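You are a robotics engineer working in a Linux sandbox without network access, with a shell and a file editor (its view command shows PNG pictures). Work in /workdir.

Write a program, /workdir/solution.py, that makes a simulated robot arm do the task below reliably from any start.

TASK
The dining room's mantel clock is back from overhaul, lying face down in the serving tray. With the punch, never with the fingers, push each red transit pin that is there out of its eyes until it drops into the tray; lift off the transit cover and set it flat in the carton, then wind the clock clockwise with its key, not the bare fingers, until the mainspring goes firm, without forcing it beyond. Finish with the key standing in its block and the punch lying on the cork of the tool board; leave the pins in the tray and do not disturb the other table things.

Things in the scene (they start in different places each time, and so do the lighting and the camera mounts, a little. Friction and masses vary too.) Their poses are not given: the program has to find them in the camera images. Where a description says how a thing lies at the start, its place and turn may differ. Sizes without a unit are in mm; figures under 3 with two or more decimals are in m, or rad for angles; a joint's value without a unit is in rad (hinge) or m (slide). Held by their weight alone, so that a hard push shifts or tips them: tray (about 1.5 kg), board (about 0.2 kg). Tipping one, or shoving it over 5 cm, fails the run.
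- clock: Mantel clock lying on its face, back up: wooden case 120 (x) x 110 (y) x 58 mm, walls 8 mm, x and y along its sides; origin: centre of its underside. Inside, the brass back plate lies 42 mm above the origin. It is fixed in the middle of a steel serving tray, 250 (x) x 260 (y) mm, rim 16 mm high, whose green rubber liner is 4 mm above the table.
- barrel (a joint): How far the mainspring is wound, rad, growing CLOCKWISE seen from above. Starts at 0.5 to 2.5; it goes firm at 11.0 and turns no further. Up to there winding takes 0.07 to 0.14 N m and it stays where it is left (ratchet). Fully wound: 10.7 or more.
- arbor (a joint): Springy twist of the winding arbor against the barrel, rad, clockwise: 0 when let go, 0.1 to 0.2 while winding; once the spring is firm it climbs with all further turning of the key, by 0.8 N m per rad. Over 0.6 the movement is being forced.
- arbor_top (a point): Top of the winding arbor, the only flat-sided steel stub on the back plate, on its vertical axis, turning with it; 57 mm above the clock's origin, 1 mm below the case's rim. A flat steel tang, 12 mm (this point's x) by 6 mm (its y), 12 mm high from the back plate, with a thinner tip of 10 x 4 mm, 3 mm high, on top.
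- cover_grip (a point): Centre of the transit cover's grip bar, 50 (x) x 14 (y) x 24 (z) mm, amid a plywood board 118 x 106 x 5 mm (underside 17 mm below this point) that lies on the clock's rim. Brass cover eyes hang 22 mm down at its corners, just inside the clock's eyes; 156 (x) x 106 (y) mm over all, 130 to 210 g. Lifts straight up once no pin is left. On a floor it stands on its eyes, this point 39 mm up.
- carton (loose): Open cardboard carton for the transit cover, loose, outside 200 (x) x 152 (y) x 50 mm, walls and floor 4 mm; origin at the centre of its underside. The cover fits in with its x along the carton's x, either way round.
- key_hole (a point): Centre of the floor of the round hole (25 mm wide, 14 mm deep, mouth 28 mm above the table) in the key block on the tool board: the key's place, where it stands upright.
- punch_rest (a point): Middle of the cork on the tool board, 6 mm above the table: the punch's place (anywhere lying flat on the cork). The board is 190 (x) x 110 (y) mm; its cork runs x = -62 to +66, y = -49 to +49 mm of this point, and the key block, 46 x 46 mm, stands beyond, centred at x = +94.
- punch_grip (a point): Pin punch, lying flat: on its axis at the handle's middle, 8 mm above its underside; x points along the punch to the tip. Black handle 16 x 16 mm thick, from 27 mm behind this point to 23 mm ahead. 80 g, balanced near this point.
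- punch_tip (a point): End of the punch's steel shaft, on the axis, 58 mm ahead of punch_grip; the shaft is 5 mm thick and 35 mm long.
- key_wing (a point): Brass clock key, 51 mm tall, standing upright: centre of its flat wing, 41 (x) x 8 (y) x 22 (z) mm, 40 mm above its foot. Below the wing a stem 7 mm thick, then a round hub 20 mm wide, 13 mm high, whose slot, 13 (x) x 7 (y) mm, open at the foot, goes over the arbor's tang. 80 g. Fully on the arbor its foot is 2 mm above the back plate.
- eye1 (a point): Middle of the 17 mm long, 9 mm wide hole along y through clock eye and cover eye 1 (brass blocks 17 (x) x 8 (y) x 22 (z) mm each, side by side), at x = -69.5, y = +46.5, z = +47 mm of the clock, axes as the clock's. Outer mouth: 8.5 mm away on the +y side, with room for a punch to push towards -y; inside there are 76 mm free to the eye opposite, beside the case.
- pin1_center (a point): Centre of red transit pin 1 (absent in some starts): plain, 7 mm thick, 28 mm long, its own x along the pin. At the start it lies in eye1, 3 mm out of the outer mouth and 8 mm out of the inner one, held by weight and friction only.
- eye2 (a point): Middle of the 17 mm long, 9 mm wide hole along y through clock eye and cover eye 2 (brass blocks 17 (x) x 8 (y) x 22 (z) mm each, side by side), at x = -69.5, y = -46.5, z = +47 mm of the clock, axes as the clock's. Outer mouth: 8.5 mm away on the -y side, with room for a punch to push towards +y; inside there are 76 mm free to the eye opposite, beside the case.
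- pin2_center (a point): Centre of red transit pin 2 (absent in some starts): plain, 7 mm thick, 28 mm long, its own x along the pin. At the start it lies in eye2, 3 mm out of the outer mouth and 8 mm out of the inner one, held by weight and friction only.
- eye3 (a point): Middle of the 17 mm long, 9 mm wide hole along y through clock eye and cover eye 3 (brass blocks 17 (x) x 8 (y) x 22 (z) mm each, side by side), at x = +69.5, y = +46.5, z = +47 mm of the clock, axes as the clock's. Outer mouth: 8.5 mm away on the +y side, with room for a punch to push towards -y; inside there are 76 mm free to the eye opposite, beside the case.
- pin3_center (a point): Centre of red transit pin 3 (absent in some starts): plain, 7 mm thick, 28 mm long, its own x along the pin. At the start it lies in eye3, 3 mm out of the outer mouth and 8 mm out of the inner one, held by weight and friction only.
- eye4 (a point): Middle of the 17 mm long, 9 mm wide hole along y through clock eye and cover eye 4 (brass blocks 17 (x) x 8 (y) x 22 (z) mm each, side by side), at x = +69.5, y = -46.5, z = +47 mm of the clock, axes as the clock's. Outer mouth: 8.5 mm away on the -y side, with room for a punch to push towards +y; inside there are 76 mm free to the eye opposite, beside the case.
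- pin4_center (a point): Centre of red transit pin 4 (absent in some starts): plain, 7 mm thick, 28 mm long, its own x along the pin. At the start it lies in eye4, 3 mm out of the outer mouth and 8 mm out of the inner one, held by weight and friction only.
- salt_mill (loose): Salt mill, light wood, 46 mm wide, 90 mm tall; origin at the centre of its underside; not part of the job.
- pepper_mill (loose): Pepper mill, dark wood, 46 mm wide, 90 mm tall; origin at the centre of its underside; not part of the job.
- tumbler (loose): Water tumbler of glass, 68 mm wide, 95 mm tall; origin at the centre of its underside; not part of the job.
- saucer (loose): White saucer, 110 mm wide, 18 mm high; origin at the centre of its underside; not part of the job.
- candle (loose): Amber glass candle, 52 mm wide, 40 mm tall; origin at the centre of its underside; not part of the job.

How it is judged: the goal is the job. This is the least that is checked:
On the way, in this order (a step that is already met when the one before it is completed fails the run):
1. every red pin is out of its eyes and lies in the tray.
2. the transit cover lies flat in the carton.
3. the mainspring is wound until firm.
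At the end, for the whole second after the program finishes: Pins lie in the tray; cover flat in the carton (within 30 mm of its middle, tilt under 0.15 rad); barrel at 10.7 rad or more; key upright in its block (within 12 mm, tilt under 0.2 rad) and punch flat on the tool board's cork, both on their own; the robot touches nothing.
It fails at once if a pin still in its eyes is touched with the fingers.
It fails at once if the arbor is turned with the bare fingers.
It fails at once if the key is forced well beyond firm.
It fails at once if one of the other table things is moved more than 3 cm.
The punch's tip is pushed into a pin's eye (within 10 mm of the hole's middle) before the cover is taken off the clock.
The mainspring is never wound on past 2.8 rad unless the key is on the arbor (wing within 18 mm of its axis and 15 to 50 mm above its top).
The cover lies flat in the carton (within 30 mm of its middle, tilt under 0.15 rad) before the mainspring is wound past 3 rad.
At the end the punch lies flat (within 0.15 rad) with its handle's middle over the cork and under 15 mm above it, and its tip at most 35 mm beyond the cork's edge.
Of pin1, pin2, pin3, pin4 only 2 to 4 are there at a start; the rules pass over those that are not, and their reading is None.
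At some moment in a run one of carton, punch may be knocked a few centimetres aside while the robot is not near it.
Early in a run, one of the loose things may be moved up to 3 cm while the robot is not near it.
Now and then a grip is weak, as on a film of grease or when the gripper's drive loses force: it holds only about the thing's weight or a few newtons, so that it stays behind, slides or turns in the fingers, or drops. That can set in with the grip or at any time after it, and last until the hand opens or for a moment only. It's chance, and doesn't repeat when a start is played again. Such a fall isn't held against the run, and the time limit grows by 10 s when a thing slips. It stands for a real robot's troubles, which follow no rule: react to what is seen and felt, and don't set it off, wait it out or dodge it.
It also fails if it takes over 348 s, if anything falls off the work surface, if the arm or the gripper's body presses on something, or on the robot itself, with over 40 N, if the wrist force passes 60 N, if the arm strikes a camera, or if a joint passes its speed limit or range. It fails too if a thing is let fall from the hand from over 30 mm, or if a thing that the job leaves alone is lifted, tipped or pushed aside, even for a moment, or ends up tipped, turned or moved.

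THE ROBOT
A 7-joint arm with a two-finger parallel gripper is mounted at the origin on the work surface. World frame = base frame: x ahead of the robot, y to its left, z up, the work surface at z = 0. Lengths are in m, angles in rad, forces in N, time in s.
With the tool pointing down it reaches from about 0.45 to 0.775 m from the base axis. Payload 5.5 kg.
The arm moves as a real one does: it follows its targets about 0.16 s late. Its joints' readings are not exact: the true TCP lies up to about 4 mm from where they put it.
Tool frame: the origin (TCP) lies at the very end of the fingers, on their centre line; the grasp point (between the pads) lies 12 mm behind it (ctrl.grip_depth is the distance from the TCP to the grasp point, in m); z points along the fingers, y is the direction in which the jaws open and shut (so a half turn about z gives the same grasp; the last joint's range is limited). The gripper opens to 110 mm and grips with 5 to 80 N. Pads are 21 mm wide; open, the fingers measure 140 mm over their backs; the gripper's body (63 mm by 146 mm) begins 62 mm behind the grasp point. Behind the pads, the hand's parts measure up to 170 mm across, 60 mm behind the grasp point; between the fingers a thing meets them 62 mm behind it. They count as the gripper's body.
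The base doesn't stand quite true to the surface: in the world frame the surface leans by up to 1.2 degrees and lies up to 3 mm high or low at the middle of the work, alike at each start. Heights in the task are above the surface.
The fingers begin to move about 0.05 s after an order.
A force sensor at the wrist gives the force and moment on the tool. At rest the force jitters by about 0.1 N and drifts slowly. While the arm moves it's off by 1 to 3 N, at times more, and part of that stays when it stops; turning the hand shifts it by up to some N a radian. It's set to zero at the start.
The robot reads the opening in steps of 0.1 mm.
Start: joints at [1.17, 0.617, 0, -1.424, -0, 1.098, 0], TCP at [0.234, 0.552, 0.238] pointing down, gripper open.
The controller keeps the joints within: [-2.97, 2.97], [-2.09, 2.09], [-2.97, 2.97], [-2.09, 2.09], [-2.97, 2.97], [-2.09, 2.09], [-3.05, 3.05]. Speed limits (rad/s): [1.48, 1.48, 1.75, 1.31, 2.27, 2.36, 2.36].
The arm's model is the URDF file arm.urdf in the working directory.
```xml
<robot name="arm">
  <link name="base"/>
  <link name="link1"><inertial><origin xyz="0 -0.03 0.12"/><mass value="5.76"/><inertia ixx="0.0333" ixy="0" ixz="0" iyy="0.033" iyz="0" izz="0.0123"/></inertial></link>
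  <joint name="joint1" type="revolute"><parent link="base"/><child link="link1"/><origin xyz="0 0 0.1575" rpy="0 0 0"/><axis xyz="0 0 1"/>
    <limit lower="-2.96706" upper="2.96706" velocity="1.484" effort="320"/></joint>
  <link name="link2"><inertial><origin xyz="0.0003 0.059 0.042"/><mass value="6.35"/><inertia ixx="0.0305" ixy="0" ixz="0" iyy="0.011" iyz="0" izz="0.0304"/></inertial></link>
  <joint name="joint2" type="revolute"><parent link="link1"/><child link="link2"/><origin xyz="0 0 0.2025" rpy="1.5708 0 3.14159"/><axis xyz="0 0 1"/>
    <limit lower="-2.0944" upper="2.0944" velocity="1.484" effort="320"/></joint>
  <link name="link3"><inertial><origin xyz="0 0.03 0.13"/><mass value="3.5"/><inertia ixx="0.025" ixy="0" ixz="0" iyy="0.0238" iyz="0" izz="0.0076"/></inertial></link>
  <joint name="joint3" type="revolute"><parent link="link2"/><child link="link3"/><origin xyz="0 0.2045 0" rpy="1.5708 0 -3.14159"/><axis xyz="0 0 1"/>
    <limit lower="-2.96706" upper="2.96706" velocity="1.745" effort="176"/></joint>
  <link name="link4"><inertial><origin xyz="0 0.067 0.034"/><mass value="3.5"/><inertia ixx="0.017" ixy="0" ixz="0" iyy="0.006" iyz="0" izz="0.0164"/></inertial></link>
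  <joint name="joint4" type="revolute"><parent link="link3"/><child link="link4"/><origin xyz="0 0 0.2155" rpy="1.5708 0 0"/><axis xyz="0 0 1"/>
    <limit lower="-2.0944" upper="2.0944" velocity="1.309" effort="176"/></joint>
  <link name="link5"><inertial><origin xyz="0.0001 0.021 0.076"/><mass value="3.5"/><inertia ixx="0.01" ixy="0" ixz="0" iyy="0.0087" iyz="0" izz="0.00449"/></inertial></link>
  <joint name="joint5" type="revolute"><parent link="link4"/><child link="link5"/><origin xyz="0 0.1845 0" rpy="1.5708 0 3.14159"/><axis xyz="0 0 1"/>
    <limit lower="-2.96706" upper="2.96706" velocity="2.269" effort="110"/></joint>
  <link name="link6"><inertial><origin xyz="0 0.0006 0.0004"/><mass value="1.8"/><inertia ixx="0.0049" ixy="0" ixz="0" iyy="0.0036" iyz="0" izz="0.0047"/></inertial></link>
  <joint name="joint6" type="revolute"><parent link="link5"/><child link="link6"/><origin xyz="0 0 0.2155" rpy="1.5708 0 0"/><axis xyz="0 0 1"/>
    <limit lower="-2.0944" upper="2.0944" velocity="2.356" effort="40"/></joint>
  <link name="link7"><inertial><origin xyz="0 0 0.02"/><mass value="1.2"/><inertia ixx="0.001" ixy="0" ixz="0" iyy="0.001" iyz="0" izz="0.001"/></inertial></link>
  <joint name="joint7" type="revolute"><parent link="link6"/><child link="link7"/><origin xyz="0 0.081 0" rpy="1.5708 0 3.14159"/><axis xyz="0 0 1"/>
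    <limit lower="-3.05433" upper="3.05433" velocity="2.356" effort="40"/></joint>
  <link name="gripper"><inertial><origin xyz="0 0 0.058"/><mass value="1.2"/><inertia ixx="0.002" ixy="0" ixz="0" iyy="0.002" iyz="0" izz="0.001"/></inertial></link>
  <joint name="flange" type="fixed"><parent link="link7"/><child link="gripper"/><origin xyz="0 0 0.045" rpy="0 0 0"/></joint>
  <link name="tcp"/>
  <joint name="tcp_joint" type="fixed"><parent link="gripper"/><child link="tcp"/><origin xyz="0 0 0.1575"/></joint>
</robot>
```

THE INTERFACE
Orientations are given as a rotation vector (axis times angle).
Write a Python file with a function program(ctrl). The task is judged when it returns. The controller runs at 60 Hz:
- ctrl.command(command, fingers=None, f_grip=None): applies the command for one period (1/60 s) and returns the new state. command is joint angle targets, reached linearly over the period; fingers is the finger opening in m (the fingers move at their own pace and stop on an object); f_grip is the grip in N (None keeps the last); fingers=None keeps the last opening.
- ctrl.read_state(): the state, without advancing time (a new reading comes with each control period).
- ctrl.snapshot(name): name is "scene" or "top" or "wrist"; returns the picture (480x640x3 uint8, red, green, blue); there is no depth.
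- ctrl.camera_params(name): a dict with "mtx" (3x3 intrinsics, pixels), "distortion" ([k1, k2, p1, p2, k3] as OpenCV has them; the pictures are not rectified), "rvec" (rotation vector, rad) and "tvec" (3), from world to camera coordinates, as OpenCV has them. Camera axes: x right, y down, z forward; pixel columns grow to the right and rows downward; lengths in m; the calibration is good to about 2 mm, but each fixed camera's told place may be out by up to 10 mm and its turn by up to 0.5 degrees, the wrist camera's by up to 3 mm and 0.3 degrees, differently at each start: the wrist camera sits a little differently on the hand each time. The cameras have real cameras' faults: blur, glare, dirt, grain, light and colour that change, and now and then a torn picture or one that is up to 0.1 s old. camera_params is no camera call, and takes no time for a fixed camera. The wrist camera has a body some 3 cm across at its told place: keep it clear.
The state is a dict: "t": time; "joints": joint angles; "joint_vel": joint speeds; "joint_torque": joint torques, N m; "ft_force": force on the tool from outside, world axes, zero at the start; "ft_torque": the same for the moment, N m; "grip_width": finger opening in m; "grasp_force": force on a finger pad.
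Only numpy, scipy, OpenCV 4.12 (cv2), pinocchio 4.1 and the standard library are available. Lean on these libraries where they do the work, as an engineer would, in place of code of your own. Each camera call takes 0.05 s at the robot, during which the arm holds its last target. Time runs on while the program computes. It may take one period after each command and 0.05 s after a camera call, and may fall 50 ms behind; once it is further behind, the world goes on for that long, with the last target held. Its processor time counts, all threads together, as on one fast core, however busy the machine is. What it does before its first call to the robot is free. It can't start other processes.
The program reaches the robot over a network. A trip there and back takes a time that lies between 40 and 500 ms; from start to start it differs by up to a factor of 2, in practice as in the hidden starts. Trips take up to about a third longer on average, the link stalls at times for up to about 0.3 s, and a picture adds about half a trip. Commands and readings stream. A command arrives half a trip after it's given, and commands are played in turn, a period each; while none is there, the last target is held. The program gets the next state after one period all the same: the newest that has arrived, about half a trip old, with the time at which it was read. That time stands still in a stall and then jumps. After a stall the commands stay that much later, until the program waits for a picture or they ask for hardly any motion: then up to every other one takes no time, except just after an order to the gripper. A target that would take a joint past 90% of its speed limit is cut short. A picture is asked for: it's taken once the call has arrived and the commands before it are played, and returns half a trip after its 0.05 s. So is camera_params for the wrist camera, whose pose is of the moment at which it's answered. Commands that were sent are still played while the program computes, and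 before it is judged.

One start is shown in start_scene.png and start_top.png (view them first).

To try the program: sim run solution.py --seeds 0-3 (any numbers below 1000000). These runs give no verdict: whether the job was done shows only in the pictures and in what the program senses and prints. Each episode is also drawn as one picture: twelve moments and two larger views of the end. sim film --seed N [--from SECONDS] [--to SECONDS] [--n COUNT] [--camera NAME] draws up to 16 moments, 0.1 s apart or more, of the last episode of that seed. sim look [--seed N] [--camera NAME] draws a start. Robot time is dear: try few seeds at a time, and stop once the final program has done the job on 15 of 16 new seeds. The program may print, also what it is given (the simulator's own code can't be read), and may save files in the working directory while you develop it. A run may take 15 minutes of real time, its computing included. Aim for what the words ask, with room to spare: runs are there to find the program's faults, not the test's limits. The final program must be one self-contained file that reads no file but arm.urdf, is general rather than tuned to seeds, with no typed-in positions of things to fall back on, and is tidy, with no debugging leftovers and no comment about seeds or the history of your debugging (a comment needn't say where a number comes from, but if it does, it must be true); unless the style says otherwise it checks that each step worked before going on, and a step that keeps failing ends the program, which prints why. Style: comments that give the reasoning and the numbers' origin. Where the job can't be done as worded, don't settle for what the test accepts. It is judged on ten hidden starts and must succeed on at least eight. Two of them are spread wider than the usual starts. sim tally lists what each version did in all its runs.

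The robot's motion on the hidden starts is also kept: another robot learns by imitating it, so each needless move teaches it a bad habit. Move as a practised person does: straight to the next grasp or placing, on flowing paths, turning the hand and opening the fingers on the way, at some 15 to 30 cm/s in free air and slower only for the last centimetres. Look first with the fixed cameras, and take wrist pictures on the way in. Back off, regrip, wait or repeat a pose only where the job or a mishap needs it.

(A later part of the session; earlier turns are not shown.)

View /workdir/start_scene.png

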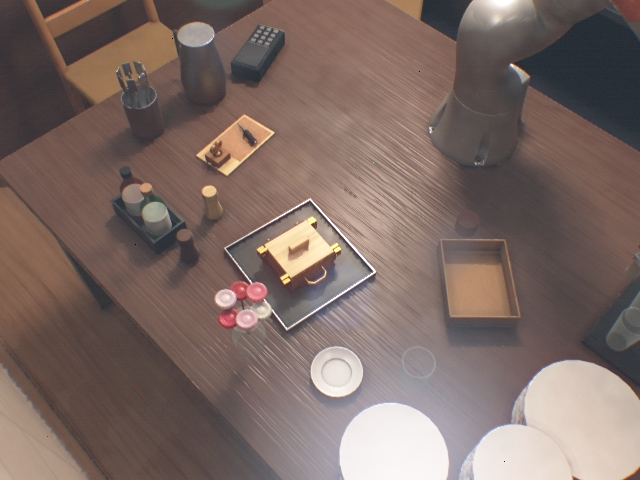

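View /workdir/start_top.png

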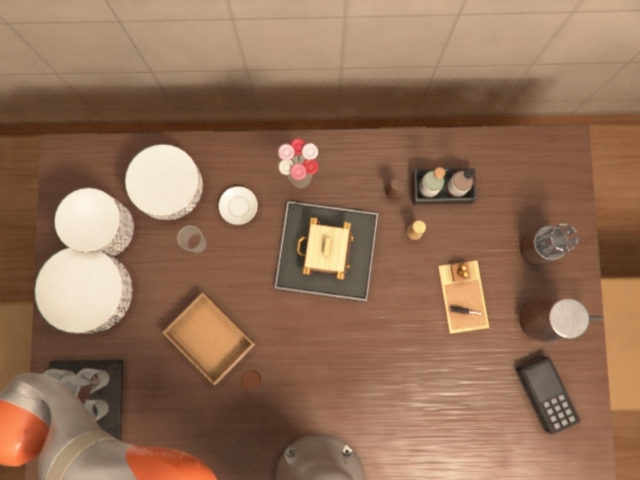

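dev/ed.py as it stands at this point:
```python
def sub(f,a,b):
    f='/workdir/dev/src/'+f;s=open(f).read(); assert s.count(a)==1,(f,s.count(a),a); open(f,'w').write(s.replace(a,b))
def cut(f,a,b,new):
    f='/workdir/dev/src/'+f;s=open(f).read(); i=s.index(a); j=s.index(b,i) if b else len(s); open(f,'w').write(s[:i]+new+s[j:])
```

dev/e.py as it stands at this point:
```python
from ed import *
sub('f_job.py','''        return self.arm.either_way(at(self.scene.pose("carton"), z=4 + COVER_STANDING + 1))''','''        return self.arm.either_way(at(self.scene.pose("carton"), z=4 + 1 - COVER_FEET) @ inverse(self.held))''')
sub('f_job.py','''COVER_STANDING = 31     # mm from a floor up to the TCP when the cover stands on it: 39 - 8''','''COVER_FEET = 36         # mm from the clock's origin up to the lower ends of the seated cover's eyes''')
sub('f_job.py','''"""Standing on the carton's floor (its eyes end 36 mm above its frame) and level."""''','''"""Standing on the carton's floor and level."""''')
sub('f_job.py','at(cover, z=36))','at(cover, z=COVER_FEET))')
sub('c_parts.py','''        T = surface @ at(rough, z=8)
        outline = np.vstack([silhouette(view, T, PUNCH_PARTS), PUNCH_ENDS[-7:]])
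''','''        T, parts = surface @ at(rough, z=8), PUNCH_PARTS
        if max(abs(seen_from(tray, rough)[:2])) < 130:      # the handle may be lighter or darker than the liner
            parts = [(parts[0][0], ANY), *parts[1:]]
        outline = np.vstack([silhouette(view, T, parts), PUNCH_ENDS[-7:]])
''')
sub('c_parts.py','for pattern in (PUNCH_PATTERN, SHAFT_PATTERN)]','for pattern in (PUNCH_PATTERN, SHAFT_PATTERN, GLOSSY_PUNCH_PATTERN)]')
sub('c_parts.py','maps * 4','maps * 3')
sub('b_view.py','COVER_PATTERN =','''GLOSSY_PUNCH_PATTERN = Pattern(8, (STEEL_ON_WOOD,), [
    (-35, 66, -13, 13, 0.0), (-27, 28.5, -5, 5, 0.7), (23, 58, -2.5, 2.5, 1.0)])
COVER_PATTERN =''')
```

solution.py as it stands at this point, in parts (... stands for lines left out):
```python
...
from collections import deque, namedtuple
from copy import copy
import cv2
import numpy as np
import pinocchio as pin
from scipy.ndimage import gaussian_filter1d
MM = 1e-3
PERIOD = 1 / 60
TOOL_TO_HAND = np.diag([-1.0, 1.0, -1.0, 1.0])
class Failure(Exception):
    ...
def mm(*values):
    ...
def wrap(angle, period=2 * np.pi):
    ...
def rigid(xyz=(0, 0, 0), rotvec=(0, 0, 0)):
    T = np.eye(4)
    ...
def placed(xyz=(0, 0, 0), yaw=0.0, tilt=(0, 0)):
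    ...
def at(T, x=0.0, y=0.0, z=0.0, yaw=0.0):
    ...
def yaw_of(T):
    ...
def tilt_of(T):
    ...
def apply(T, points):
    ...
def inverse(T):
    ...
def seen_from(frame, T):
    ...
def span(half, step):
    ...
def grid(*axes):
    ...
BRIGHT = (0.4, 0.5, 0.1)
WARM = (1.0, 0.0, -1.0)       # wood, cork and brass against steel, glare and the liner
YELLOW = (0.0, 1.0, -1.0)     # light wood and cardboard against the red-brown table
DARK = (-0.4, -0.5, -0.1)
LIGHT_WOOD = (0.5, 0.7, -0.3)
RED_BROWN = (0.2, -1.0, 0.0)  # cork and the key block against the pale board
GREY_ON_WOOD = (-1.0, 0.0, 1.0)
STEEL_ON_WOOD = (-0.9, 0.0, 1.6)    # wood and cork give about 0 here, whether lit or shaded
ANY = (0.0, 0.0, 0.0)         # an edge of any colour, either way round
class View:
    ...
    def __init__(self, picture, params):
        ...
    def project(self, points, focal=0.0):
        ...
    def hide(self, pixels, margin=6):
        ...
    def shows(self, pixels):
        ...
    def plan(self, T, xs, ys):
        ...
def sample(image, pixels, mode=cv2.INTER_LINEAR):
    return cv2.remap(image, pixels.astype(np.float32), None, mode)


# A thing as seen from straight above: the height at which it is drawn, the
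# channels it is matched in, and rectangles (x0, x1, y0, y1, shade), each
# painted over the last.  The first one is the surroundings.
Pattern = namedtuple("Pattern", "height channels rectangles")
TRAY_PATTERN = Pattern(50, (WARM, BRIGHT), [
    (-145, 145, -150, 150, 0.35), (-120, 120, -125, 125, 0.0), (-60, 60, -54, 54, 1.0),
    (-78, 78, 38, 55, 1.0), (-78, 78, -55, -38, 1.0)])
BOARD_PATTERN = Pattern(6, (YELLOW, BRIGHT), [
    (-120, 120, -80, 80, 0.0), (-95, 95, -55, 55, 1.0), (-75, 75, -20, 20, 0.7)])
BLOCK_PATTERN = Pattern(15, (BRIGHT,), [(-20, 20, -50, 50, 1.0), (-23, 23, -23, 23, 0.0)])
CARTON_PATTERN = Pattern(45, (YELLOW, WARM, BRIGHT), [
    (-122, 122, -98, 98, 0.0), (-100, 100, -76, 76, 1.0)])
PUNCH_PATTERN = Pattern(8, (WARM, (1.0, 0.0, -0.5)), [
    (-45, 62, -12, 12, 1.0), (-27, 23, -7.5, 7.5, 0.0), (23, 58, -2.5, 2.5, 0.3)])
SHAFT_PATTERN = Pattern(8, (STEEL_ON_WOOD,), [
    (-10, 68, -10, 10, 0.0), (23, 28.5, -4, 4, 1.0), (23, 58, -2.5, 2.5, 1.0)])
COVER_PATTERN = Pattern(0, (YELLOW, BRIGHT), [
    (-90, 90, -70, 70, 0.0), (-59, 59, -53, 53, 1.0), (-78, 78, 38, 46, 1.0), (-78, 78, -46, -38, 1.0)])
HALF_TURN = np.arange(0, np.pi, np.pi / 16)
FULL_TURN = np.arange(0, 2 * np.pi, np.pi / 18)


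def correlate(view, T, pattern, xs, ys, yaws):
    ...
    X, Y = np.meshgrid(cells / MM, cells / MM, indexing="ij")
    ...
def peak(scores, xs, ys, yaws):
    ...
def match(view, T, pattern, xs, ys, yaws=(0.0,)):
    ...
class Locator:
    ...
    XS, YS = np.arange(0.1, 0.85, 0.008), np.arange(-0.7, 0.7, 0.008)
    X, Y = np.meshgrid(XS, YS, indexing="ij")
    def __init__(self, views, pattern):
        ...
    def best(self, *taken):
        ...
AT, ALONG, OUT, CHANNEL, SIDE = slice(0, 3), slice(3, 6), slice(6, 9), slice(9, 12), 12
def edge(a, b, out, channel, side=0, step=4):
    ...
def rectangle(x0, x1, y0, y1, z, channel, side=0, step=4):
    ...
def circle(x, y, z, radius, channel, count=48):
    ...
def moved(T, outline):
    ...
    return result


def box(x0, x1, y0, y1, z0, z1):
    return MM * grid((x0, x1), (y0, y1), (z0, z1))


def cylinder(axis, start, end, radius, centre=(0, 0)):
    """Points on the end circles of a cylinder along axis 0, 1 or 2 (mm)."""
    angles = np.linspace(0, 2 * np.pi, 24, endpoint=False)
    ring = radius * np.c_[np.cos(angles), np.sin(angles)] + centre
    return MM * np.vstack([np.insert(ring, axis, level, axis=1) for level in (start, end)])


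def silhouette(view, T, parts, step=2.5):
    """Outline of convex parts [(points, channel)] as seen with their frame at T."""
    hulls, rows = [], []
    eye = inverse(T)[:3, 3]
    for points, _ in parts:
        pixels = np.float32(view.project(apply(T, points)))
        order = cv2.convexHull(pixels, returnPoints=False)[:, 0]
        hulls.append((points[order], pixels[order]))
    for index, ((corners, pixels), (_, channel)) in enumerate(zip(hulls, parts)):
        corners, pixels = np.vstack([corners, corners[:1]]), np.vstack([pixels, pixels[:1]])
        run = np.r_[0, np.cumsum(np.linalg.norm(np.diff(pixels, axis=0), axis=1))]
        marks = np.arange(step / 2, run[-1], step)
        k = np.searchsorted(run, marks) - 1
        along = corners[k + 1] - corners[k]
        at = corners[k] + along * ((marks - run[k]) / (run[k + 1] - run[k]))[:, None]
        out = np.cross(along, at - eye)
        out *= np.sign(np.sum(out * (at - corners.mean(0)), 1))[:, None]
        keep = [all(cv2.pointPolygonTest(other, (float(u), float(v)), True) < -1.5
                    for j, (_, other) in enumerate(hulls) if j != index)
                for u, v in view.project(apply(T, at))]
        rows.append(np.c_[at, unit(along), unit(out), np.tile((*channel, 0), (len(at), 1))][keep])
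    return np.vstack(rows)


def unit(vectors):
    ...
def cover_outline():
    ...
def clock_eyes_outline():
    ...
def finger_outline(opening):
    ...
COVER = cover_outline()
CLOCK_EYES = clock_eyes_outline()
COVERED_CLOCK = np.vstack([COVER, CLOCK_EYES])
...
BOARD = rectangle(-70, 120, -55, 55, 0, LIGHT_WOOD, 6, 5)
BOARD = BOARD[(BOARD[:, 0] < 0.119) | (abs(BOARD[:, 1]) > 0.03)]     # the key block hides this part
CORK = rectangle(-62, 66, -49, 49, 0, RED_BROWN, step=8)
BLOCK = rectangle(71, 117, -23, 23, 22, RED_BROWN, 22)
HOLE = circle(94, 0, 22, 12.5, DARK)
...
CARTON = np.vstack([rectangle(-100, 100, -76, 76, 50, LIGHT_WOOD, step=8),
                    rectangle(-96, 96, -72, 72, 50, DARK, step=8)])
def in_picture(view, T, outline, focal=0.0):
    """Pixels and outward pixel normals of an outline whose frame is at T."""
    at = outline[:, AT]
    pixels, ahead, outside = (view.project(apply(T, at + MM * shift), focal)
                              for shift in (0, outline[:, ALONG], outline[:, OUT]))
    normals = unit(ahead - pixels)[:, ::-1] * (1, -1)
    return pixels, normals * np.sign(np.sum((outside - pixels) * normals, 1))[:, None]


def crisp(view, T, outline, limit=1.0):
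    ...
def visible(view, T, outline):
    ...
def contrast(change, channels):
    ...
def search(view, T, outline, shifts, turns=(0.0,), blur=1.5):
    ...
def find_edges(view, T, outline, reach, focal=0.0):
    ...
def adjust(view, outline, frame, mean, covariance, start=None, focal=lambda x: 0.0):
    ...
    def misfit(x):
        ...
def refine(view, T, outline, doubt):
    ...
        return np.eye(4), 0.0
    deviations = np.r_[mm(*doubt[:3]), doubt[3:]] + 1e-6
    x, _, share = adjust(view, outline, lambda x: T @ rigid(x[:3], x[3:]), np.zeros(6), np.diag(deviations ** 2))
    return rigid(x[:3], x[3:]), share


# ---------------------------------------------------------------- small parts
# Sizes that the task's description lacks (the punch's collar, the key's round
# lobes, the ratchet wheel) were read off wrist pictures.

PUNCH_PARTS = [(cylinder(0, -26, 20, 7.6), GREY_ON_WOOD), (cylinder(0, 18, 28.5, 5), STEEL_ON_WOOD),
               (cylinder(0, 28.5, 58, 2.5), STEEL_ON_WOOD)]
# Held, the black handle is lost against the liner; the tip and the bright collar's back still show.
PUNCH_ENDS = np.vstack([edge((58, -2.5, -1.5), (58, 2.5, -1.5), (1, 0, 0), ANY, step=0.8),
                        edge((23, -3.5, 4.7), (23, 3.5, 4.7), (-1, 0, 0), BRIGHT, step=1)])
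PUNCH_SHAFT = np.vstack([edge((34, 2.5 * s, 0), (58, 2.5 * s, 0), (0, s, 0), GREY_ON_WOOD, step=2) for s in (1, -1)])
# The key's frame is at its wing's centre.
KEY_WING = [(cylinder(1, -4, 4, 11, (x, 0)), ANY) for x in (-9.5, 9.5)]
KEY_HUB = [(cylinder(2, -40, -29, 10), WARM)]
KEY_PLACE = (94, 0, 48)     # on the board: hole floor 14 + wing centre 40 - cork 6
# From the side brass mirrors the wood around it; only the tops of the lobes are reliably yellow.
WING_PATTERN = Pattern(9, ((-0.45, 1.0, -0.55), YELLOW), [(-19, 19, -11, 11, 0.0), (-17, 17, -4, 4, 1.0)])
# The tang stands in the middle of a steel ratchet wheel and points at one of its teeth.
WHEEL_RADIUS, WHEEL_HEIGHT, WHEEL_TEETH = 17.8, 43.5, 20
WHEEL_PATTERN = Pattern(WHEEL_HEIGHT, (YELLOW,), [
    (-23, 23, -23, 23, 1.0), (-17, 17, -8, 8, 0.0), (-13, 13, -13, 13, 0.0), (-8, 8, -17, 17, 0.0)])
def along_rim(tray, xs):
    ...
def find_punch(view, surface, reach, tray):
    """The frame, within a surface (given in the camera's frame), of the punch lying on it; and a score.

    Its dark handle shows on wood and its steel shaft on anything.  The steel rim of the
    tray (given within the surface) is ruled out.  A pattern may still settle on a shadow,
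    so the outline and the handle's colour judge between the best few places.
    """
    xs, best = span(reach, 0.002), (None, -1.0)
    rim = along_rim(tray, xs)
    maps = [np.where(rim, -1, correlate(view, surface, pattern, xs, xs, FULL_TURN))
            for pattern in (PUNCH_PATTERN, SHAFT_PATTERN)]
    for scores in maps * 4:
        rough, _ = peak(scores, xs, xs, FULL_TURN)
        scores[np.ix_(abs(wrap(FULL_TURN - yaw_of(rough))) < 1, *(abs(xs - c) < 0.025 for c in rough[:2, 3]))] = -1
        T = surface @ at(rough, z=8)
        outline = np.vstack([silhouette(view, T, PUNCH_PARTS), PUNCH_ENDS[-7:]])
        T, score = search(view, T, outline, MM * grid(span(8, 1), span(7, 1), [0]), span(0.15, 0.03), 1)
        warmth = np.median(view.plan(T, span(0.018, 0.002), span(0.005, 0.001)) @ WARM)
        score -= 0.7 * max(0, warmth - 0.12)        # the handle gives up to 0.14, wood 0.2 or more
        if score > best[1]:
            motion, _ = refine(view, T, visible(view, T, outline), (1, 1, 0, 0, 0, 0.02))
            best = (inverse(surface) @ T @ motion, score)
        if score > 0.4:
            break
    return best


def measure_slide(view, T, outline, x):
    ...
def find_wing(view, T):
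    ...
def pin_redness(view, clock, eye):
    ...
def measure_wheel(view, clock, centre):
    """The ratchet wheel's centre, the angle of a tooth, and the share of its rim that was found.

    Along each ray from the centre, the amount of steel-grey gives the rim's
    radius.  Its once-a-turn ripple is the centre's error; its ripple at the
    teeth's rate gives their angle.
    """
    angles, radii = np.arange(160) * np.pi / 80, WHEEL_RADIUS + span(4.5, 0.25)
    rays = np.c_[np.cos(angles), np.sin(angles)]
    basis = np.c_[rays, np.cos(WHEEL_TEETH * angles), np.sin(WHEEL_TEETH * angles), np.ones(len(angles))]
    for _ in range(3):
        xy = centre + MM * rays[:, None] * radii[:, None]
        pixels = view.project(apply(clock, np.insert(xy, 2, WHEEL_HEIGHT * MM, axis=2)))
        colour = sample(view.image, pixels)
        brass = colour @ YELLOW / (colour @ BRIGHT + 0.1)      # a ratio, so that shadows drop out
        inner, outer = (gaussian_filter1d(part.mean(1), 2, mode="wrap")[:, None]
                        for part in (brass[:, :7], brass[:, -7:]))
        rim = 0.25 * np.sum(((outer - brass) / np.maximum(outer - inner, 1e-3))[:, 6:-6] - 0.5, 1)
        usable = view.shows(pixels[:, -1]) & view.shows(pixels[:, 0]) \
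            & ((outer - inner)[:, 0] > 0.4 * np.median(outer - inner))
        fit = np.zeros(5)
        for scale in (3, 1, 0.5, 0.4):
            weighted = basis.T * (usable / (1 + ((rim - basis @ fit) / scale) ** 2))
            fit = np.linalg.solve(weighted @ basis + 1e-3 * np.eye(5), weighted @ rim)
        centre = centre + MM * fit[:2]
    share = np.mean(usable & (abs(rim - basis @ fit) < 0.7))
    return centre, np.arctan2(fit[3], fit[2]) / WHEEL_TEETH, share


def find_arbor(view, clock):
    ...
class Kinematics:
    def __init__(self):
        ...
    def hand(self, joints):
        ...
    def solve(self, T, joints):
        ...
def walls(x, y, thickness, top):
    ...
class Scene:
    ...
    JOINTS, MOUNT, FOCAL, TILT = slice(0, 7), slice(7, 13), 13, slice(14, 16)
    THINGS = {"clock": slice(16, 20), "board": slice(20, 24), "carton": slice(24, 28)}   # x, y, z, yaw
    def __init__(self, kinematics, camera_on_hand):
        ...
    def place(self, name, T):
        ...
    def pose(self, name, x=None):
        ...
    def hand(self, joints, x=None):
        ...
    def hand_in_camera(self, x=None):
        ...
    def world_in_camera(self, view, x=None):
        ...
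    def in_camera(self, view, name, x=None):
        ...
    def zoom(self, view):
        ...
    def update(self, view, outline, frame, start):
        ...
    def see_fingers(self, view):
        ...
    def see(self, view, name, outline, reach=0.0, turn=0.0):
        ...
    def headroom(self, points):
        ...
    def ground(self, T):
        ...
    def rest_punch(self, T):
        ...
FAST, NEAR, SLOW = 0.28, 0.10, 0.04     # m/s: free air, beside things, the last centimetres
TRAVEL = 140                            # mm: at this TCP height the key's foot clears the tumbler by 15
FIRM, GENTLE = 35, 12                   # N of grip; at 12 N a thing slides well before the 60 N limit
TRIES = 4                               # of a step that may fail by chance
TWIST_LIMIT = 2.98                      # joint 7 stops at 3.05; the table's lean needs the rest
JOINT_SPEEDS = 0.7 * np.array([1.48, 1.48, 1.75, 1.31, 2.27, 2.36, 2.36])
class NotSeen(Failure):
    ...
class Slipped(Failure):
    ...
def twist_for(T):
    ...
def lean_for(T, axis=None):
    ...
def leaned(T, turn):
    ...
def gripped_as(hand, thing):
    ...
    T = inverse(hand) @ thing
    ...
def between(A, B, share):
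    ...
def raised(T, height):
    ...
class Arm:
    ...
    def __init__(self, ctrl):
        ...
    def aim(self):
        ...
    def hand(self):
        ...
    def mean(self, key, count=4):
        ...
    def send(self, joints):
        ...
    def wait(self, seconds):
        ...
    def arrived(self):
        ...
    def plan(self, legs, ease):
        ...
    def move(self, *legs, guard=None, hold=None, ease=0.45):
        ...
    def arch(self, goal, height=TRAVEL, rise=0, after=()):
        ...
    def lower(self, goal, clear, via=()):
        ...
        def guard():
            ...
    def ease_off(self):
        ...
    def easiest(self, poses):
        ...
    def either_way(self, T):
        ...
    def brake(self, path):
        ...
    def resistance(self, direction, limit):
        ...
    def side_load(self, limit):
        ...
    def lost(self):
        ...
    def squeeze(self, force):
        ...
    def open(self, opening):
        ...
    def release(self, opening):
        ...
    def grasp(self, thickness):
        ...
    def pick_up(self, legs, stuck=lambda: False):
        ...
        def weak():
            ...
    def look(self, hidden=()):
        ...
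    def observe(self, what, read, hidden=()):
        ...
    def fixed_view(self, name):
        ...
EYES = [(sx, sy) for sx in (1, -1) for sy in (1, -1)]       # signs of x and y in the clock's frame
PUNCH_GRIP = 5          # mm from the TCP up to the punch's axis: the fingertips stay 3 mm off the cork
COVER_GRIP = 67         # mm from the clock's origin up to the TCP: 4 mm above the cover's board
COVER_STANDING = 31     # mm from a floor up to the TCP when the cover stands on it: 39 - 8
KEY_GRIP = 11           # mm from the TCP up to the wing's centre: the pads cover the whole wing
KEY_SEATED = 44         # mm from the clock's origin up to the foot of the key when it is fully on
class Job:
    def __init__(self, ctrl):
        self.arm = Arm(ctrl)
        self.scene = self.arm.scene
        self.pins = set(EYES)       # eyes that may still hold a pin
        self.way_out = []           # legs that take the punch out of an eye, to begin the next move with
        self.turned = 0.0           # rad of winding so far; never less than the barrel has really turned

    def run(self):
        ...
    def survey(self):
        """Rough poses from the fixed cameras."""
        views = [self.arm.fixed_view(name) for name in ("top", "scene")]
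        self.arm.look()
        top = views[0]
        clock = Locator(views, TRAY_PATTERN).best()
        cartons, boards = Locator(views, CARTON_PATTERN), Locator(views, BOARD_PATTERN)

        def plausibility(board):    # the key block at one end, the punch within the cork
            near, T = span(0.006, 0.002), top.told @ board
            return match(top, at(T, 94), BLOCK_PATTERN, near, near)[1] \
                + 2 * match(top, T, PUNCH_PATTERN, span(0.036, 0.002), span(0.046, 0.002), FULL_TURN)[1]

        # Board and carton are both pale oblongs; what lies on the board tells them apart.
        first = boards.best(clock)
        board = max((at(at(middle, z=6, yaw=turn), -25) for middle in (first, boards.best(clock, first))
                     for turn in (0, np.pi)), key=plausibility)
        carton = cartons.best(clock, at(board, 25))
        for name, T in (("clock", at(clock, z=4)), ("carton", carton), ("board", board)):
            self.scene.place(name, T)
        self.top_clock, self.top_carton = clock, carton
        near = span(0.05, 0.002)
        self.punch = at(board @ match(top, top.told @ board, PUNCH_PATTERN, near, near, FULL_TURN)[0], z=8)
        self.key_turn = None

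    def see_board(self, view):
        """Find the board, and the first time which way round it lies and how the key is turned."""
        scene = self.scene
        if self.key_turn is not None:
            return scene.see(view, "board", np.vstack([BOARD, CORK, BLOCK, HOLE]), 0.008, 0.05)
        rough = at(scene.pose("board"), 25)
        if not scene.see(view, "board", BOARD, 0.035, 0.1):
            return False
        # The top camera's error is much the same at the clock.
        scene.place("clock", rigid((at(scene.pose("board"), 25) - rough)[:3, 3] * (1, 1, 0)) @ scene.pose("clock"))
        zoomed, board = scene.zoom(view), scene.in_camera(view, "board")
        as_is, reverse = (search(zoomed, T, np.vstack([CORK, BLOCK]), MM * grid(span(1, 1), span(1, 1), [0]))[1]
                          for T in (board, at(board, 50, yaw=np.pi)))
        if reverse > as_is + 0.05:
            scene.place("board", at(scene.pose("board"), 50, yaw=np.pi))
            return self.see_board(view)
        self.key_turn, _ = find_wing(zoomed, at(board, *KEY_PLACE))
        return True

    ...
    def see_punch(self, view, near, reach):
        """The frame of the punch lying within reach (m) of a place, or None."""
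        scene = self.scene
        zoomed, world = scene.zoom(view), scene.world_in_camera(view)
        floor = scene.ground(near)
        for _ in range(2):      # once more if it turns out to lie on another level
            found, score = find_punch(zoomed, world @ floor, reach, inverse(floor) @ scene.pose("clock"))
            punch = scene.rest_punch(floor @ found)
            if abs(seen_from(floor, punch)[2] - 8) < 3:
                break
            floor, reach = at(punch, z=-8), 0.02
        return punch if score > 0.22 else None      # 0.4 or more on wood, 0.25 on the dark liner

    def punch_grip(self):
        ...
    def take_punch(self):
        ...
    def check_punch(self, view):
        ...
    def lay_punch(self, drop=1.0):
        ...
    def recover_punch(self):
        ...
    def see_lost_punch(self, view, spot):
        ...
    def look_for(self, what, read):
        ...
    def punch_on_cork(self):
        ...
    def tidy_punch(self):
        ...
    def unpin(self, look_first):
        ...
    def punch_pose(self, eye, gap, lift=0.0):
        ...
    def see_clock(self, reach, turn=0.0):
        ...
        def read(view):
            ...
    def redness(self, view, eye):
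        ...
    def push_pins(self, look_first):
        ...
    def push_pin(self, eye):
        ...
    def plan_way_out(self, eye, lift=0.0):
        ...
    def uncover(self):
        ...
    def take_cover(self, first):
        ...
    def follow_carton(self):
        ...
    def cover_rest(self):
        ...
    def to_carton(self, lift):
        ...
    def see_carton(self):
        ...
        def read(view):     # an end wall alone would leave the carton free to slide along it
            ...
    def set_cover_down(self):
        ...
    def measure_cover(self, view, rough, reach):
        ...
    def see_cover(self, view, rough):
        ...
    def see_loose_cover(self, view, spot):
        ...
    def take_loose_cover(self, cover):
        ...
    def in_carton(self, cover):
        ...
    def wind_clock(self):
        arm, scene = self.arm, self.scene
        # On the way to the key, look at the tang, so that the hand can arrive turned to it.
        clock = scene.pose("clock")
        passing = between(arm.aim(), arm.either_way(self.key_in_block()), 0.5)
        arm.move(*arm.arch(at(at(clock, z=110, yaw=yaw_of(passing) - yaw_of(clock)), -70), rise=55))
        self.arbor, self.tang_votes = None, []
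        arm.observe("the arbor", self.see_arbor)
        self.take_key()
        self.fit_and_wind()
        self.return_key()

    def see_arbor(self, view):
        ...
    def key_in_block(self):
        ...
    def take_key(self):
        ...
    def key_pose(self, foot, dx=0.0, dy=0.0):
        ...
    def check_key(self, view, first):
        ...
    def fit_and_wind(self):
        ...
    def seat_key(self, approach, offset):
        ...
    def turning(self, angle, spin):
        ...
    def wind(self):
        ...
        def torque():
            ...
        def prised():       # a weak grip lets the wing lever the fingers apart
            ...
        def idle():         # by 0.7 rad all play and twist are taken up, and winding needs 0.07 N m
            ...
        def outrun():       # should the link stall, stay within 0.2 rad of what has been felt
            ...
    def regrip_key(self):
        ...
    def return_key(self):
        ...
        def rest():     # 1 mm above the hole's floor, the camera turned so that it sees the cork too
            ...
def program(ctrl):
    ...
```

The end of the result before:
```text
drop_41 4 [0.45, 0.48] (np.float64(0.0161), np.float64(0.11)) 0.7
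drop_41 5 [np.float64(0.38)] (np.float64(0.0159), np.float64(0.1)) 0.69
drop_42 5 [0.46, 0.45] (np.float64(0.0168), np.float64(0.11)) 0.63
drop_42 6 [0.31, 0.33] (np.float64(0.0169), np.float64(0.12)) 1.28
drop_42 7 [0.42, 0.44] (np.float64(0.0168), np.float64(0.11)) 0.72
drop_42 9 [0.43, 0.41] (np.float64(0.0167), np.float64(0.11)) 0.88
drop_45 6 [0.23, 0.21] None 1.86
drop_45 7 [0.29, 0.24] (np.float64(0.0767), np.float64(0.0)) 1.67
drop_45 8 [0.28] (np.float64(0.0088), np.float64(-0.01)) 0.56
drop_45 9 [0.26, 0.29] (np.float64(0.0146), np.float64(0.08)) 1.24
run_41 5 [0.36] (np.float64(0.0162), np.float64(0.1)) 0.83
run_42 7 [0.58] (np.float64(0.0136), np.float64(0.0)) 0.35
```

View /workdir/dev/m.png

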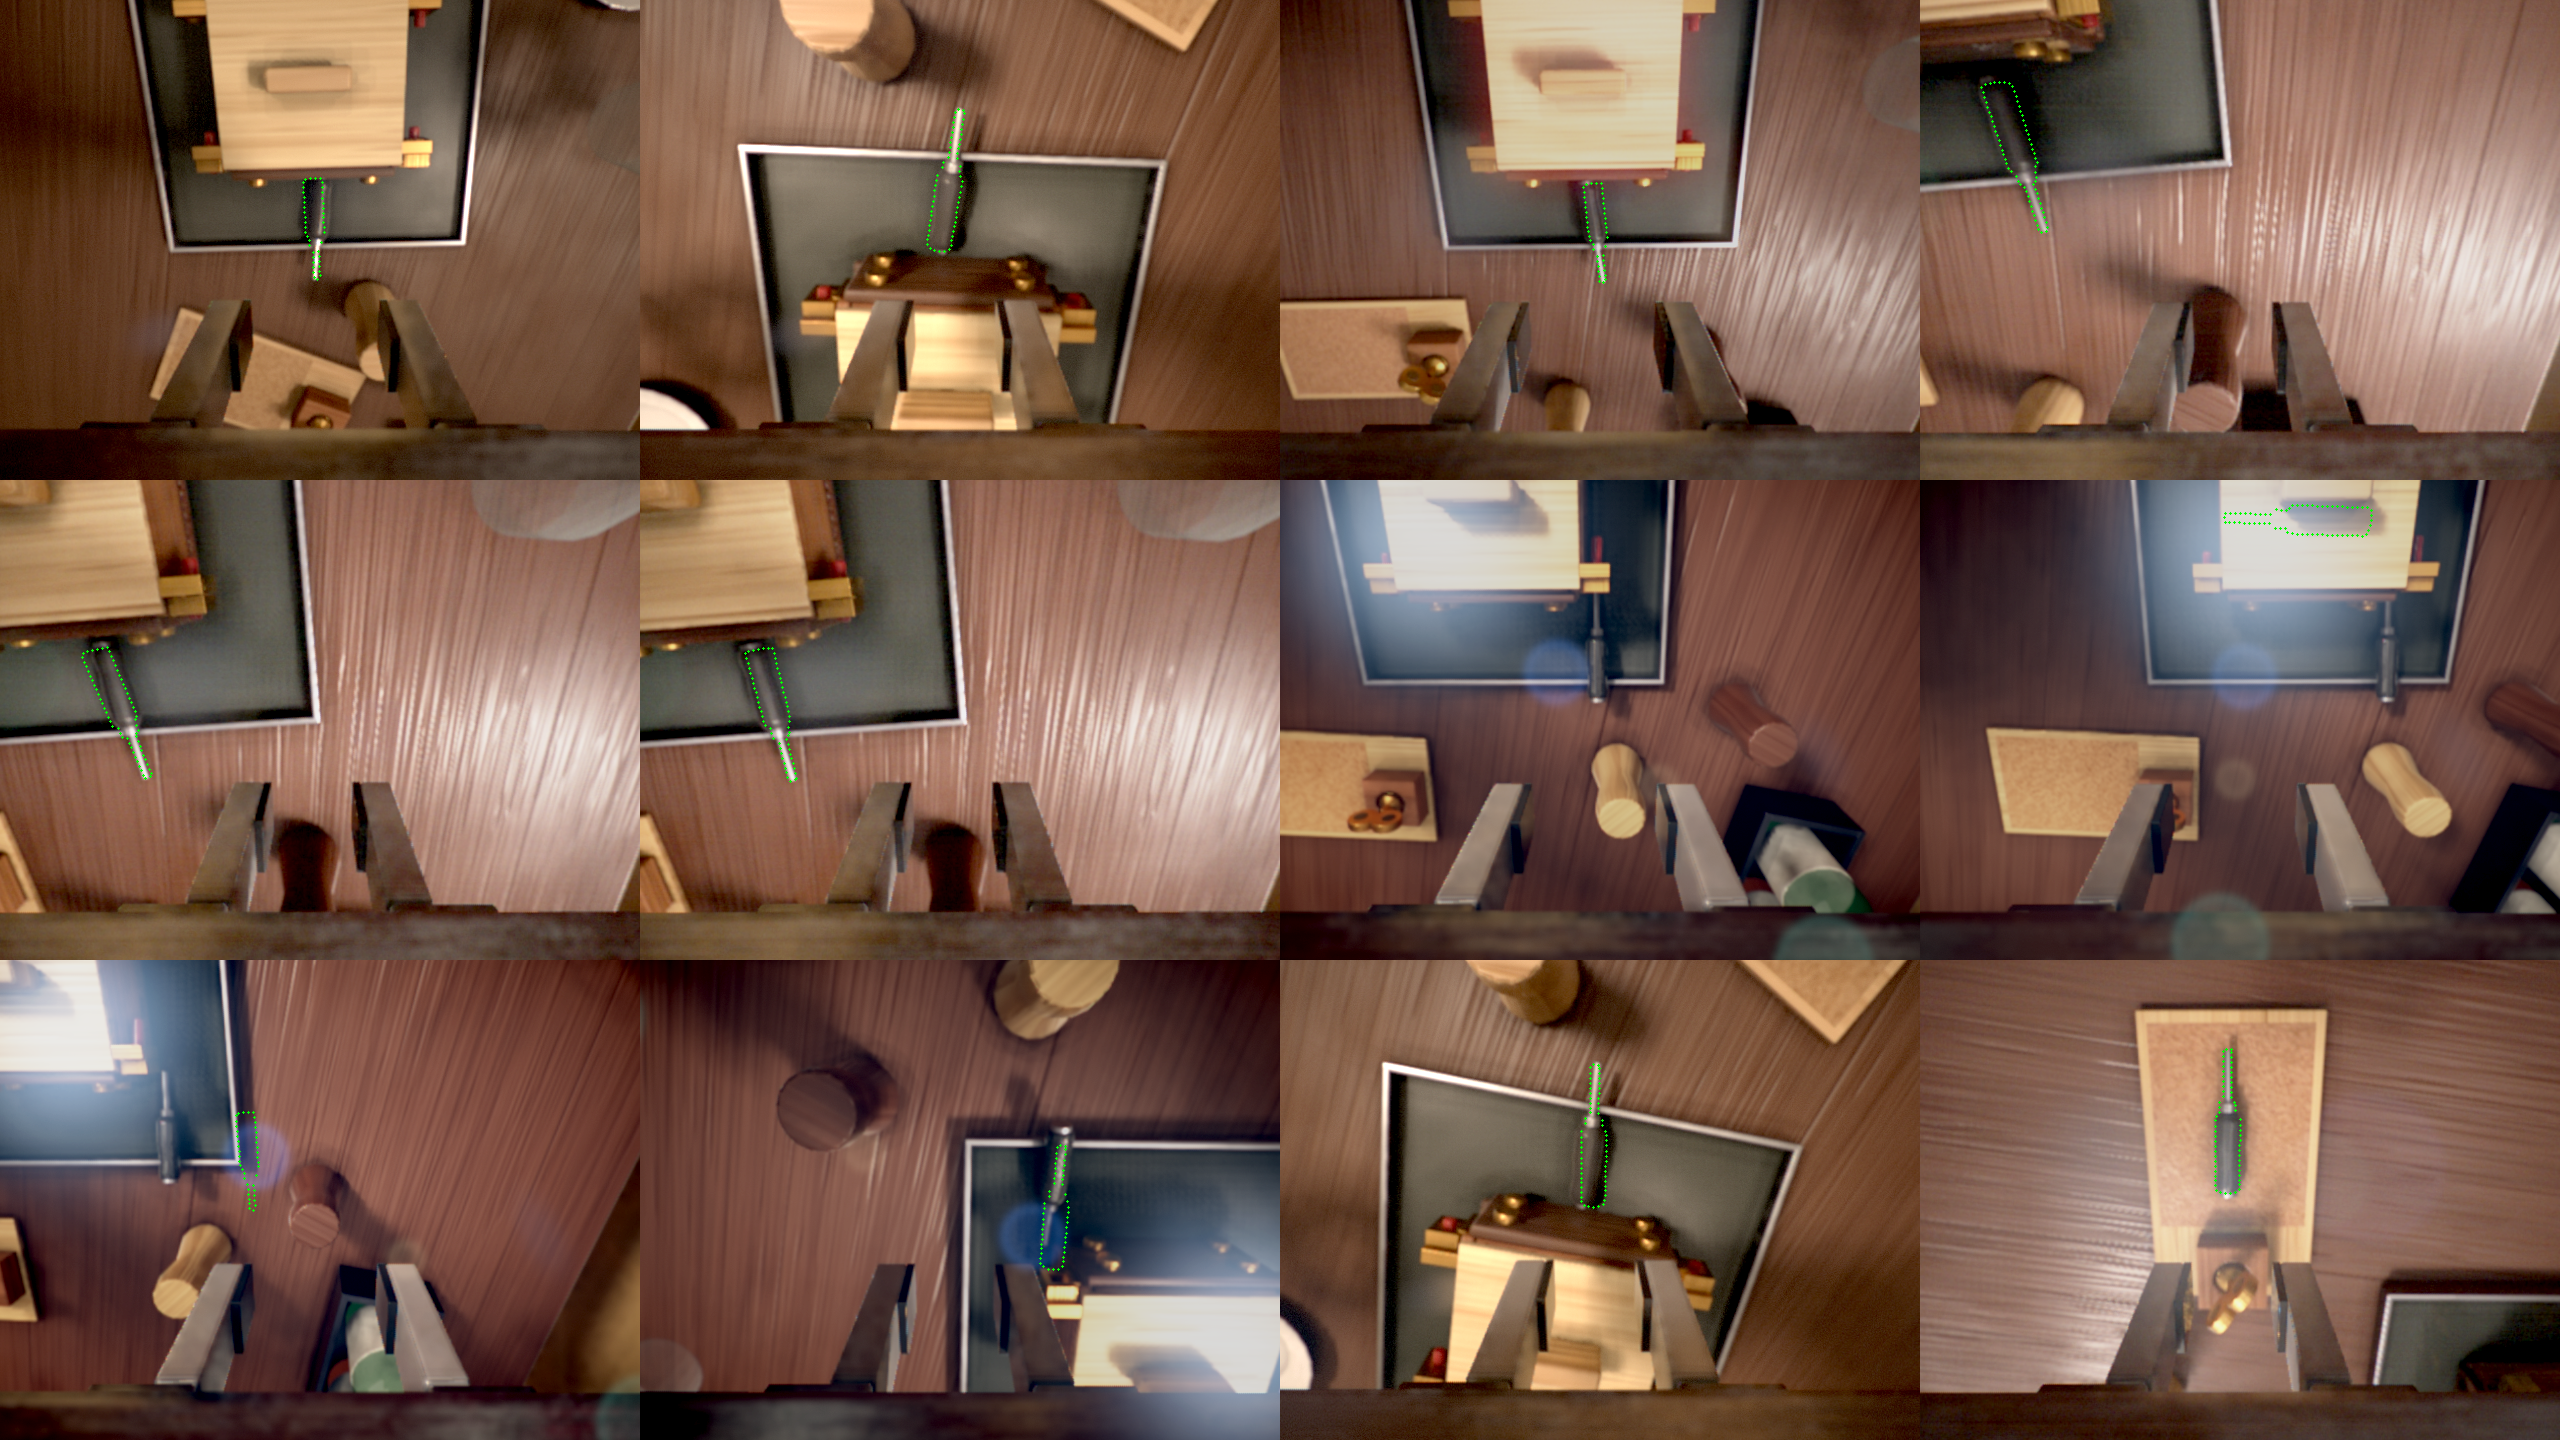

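```bash
cd /workdir/dev; cat > e.py <<'E'
from ed import *
sub('c_parts.py','for pattern in (PUNCH_PATTERN, SHAFT_PATTERN, GLOSSY_PUNCH_PATTERN)]','for pattern in (PUNCH_PATTERN, SHAFT_PATTERN)]')
sub('c_parts.py','maps * 3','maps * 4')
cut('b_view.py','GLOSSY_PUNCH_PATTERN','COVER_PATTERN =','')
sub('f_job.py','score > 0.22 else None      # 0.4 or more on wood, 0.25 on the dark liner','score > 0.3 else None       # a punch gives about 0.5, shadows and glare up to 0.29')
sub('c_parts.py','''KEY_WING = [(cylinder(1, -4, 4, 11, (x, 0)), ANY) for x in (-9.5, 9.5)]
''','')
sub('c_parts.py','''(the punch's collar, the key's round
# lobes, the ratchet wheel) were read off wrist pictures.''','''(the punch's collar, the ratchet wheel)
# were read off wrist pictures.''')
sub('c_outline.py','def cylinder(axis, start, end, radius, centre=(0, 0)):','def cylinder(axis, start, end, radius):')
sub('c_outline.py','np.sin(angles)] + centre','np.sin(angles)]')
sub('c_outline.py','''        at = corners[k] + along * ((marks - run[k]) / (run[k + 1] - run[k]))[:, None]
        out = np.cross(along, at - eye)
        out *= np.sign(np.sum(out * (at - corners.mean(0)), 1))[:, None]''','''        places = corners[k] + along * ((marks - run[k]) / (run[k + 1] - run[k]))[:, None]
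        out = np.cross(along, places - eye)
        out *= np.sign(np.sum(out * (places - corners.mean(0)), 1))[:, None]''')
sub('c_outline.py','''view.project(apply(T, at))]
        rows.append(np.c_[at, unit(along), unit(out), np.tile((*channel, 0), (len(at), 1))][keep])''','''view.project(apply(T, places))]
        rows.append(np.c_[places, unit(along), unit(out), np.tile((*channel, 0), (len(places), 1))][keep])''')
sub('c_outline.py','''    at = outline[:, AT]
    pixels, ahead, outside = (view.project(apply(T, at + MM * shift), focal)''','''    pixels, ahead, outside = (view.project(apply(T, outline[:, AT] + MM * shift), focal)''')
cut('f_job.py','        self.pins = set(EYES)       # eyes','    def run','''        self.top_clock = self.top_carton = None     # frames on the table as the top camera has them
        self.punch = None           # its frame where it was last seen or laid
        self.key_turn = None        # the key's turn on the board, once a wrist picture has shown it
        self.arbor = None           # its frame in the clock's
        self.tang_votes = []        # from each picture, the ways the tang may point and their scores
        self.tang_ways = None       # those ways, the likeliest first
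        self.gripped = None         # the held thing's frame in the hand's, as it was gripped
        self.held = None            # the same, as measured since
        self.held_x = None          # mm that the punch lay ahead of self.gripped in its first picture
        self.lift = 0.0             # mm above an eye's axis at which the punch last went in
        self.pins = set(EYES)       # eyes that may still hold a pin
        self.way_out = []           # legs that take the punch out of an eye, to begin the next move with
        self.turned = 0.0           # rad of winding so far; never less than the barrel has really turned

''')
sub('f_job.py','''        self.key_turn = None

    def see_board''','''
    def see_board''')
sub('f_job.py','''        self.arbor, self.tang_votes = None, []
''','')
E
python3 e.py; cat src/*.py > ../solution.py; python3 -m pyflakes ../solution.py 2>&1 | head; awk 'length>118{print FILENAME":"FNR": "$0}' src/*.py; python3 - <<'E'
import ast,re
s=open('/workdir/solution.py').read();t=ast.parse(s)
names=[n.name for n in ast.walk(t) if isinstance(n,(ast.FunctionDef,ast.ClassDef))]+[x.id for n in t.body if isinstance(n,ast.Assign) for g in n.targets for x in ast.walk(g) if isinstance(x,ast.Name)]
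print([n for n in names if len(re.findall(r'\b'+n+r'\b',s))<2], len(s.splitlines()))
E
sed -n '/^# -* the pins/,/^    def uncover/p' src/f_job.py | head -5; wc -l src/*
```

```text
src/f_job.py:253:             eye = min(self.pins, key=lambda eye: (eye[1] != side, np.linalg.norm(seen_from(here, self.punch_pose(eye, 11)))))
src/f_job.py:304:                 if loose is None and np.linalg.norm(seen_from(self.scene.pose("clock"), arm.lost_at)) < COVER_GRIP + 45:
src/f_job.py:371:             return all(refine(zoomed, T, visible(zoomed, T, CARTON[CARTON[:, ALONG][:, axis] != 0]), [0] * 6)[1] > 0.55
src/f_job.py:406:             motion, share = refine(zoomed, T, visible(zoomed, T, crisp(zoomed, T, outline, 2)), (4, 4, 6, 0.1, 0.1, 0.05))
src/f_job.py:470:             twists = [twist_for(self.scene.pose("clock") @ placed((*centre, 0), ways[0] + turn)) for turn in (0, np.pi)]
src/f_job.py:545:         if arm.move((self.key_pose(52, *offset), 0.007), (seat, 0.02), guard=arm.resistance(seat[:3, 2], 6), ease=0.2):
['program'] 1718
   85 src/a_head.py
  140 src/b_view.py
  238 src/c_outline.py
  125 src/c_parts.py
  145 src/d_scene.py
  310 src/e_arm.py
  675 src/f_job.py
 1718 total
```

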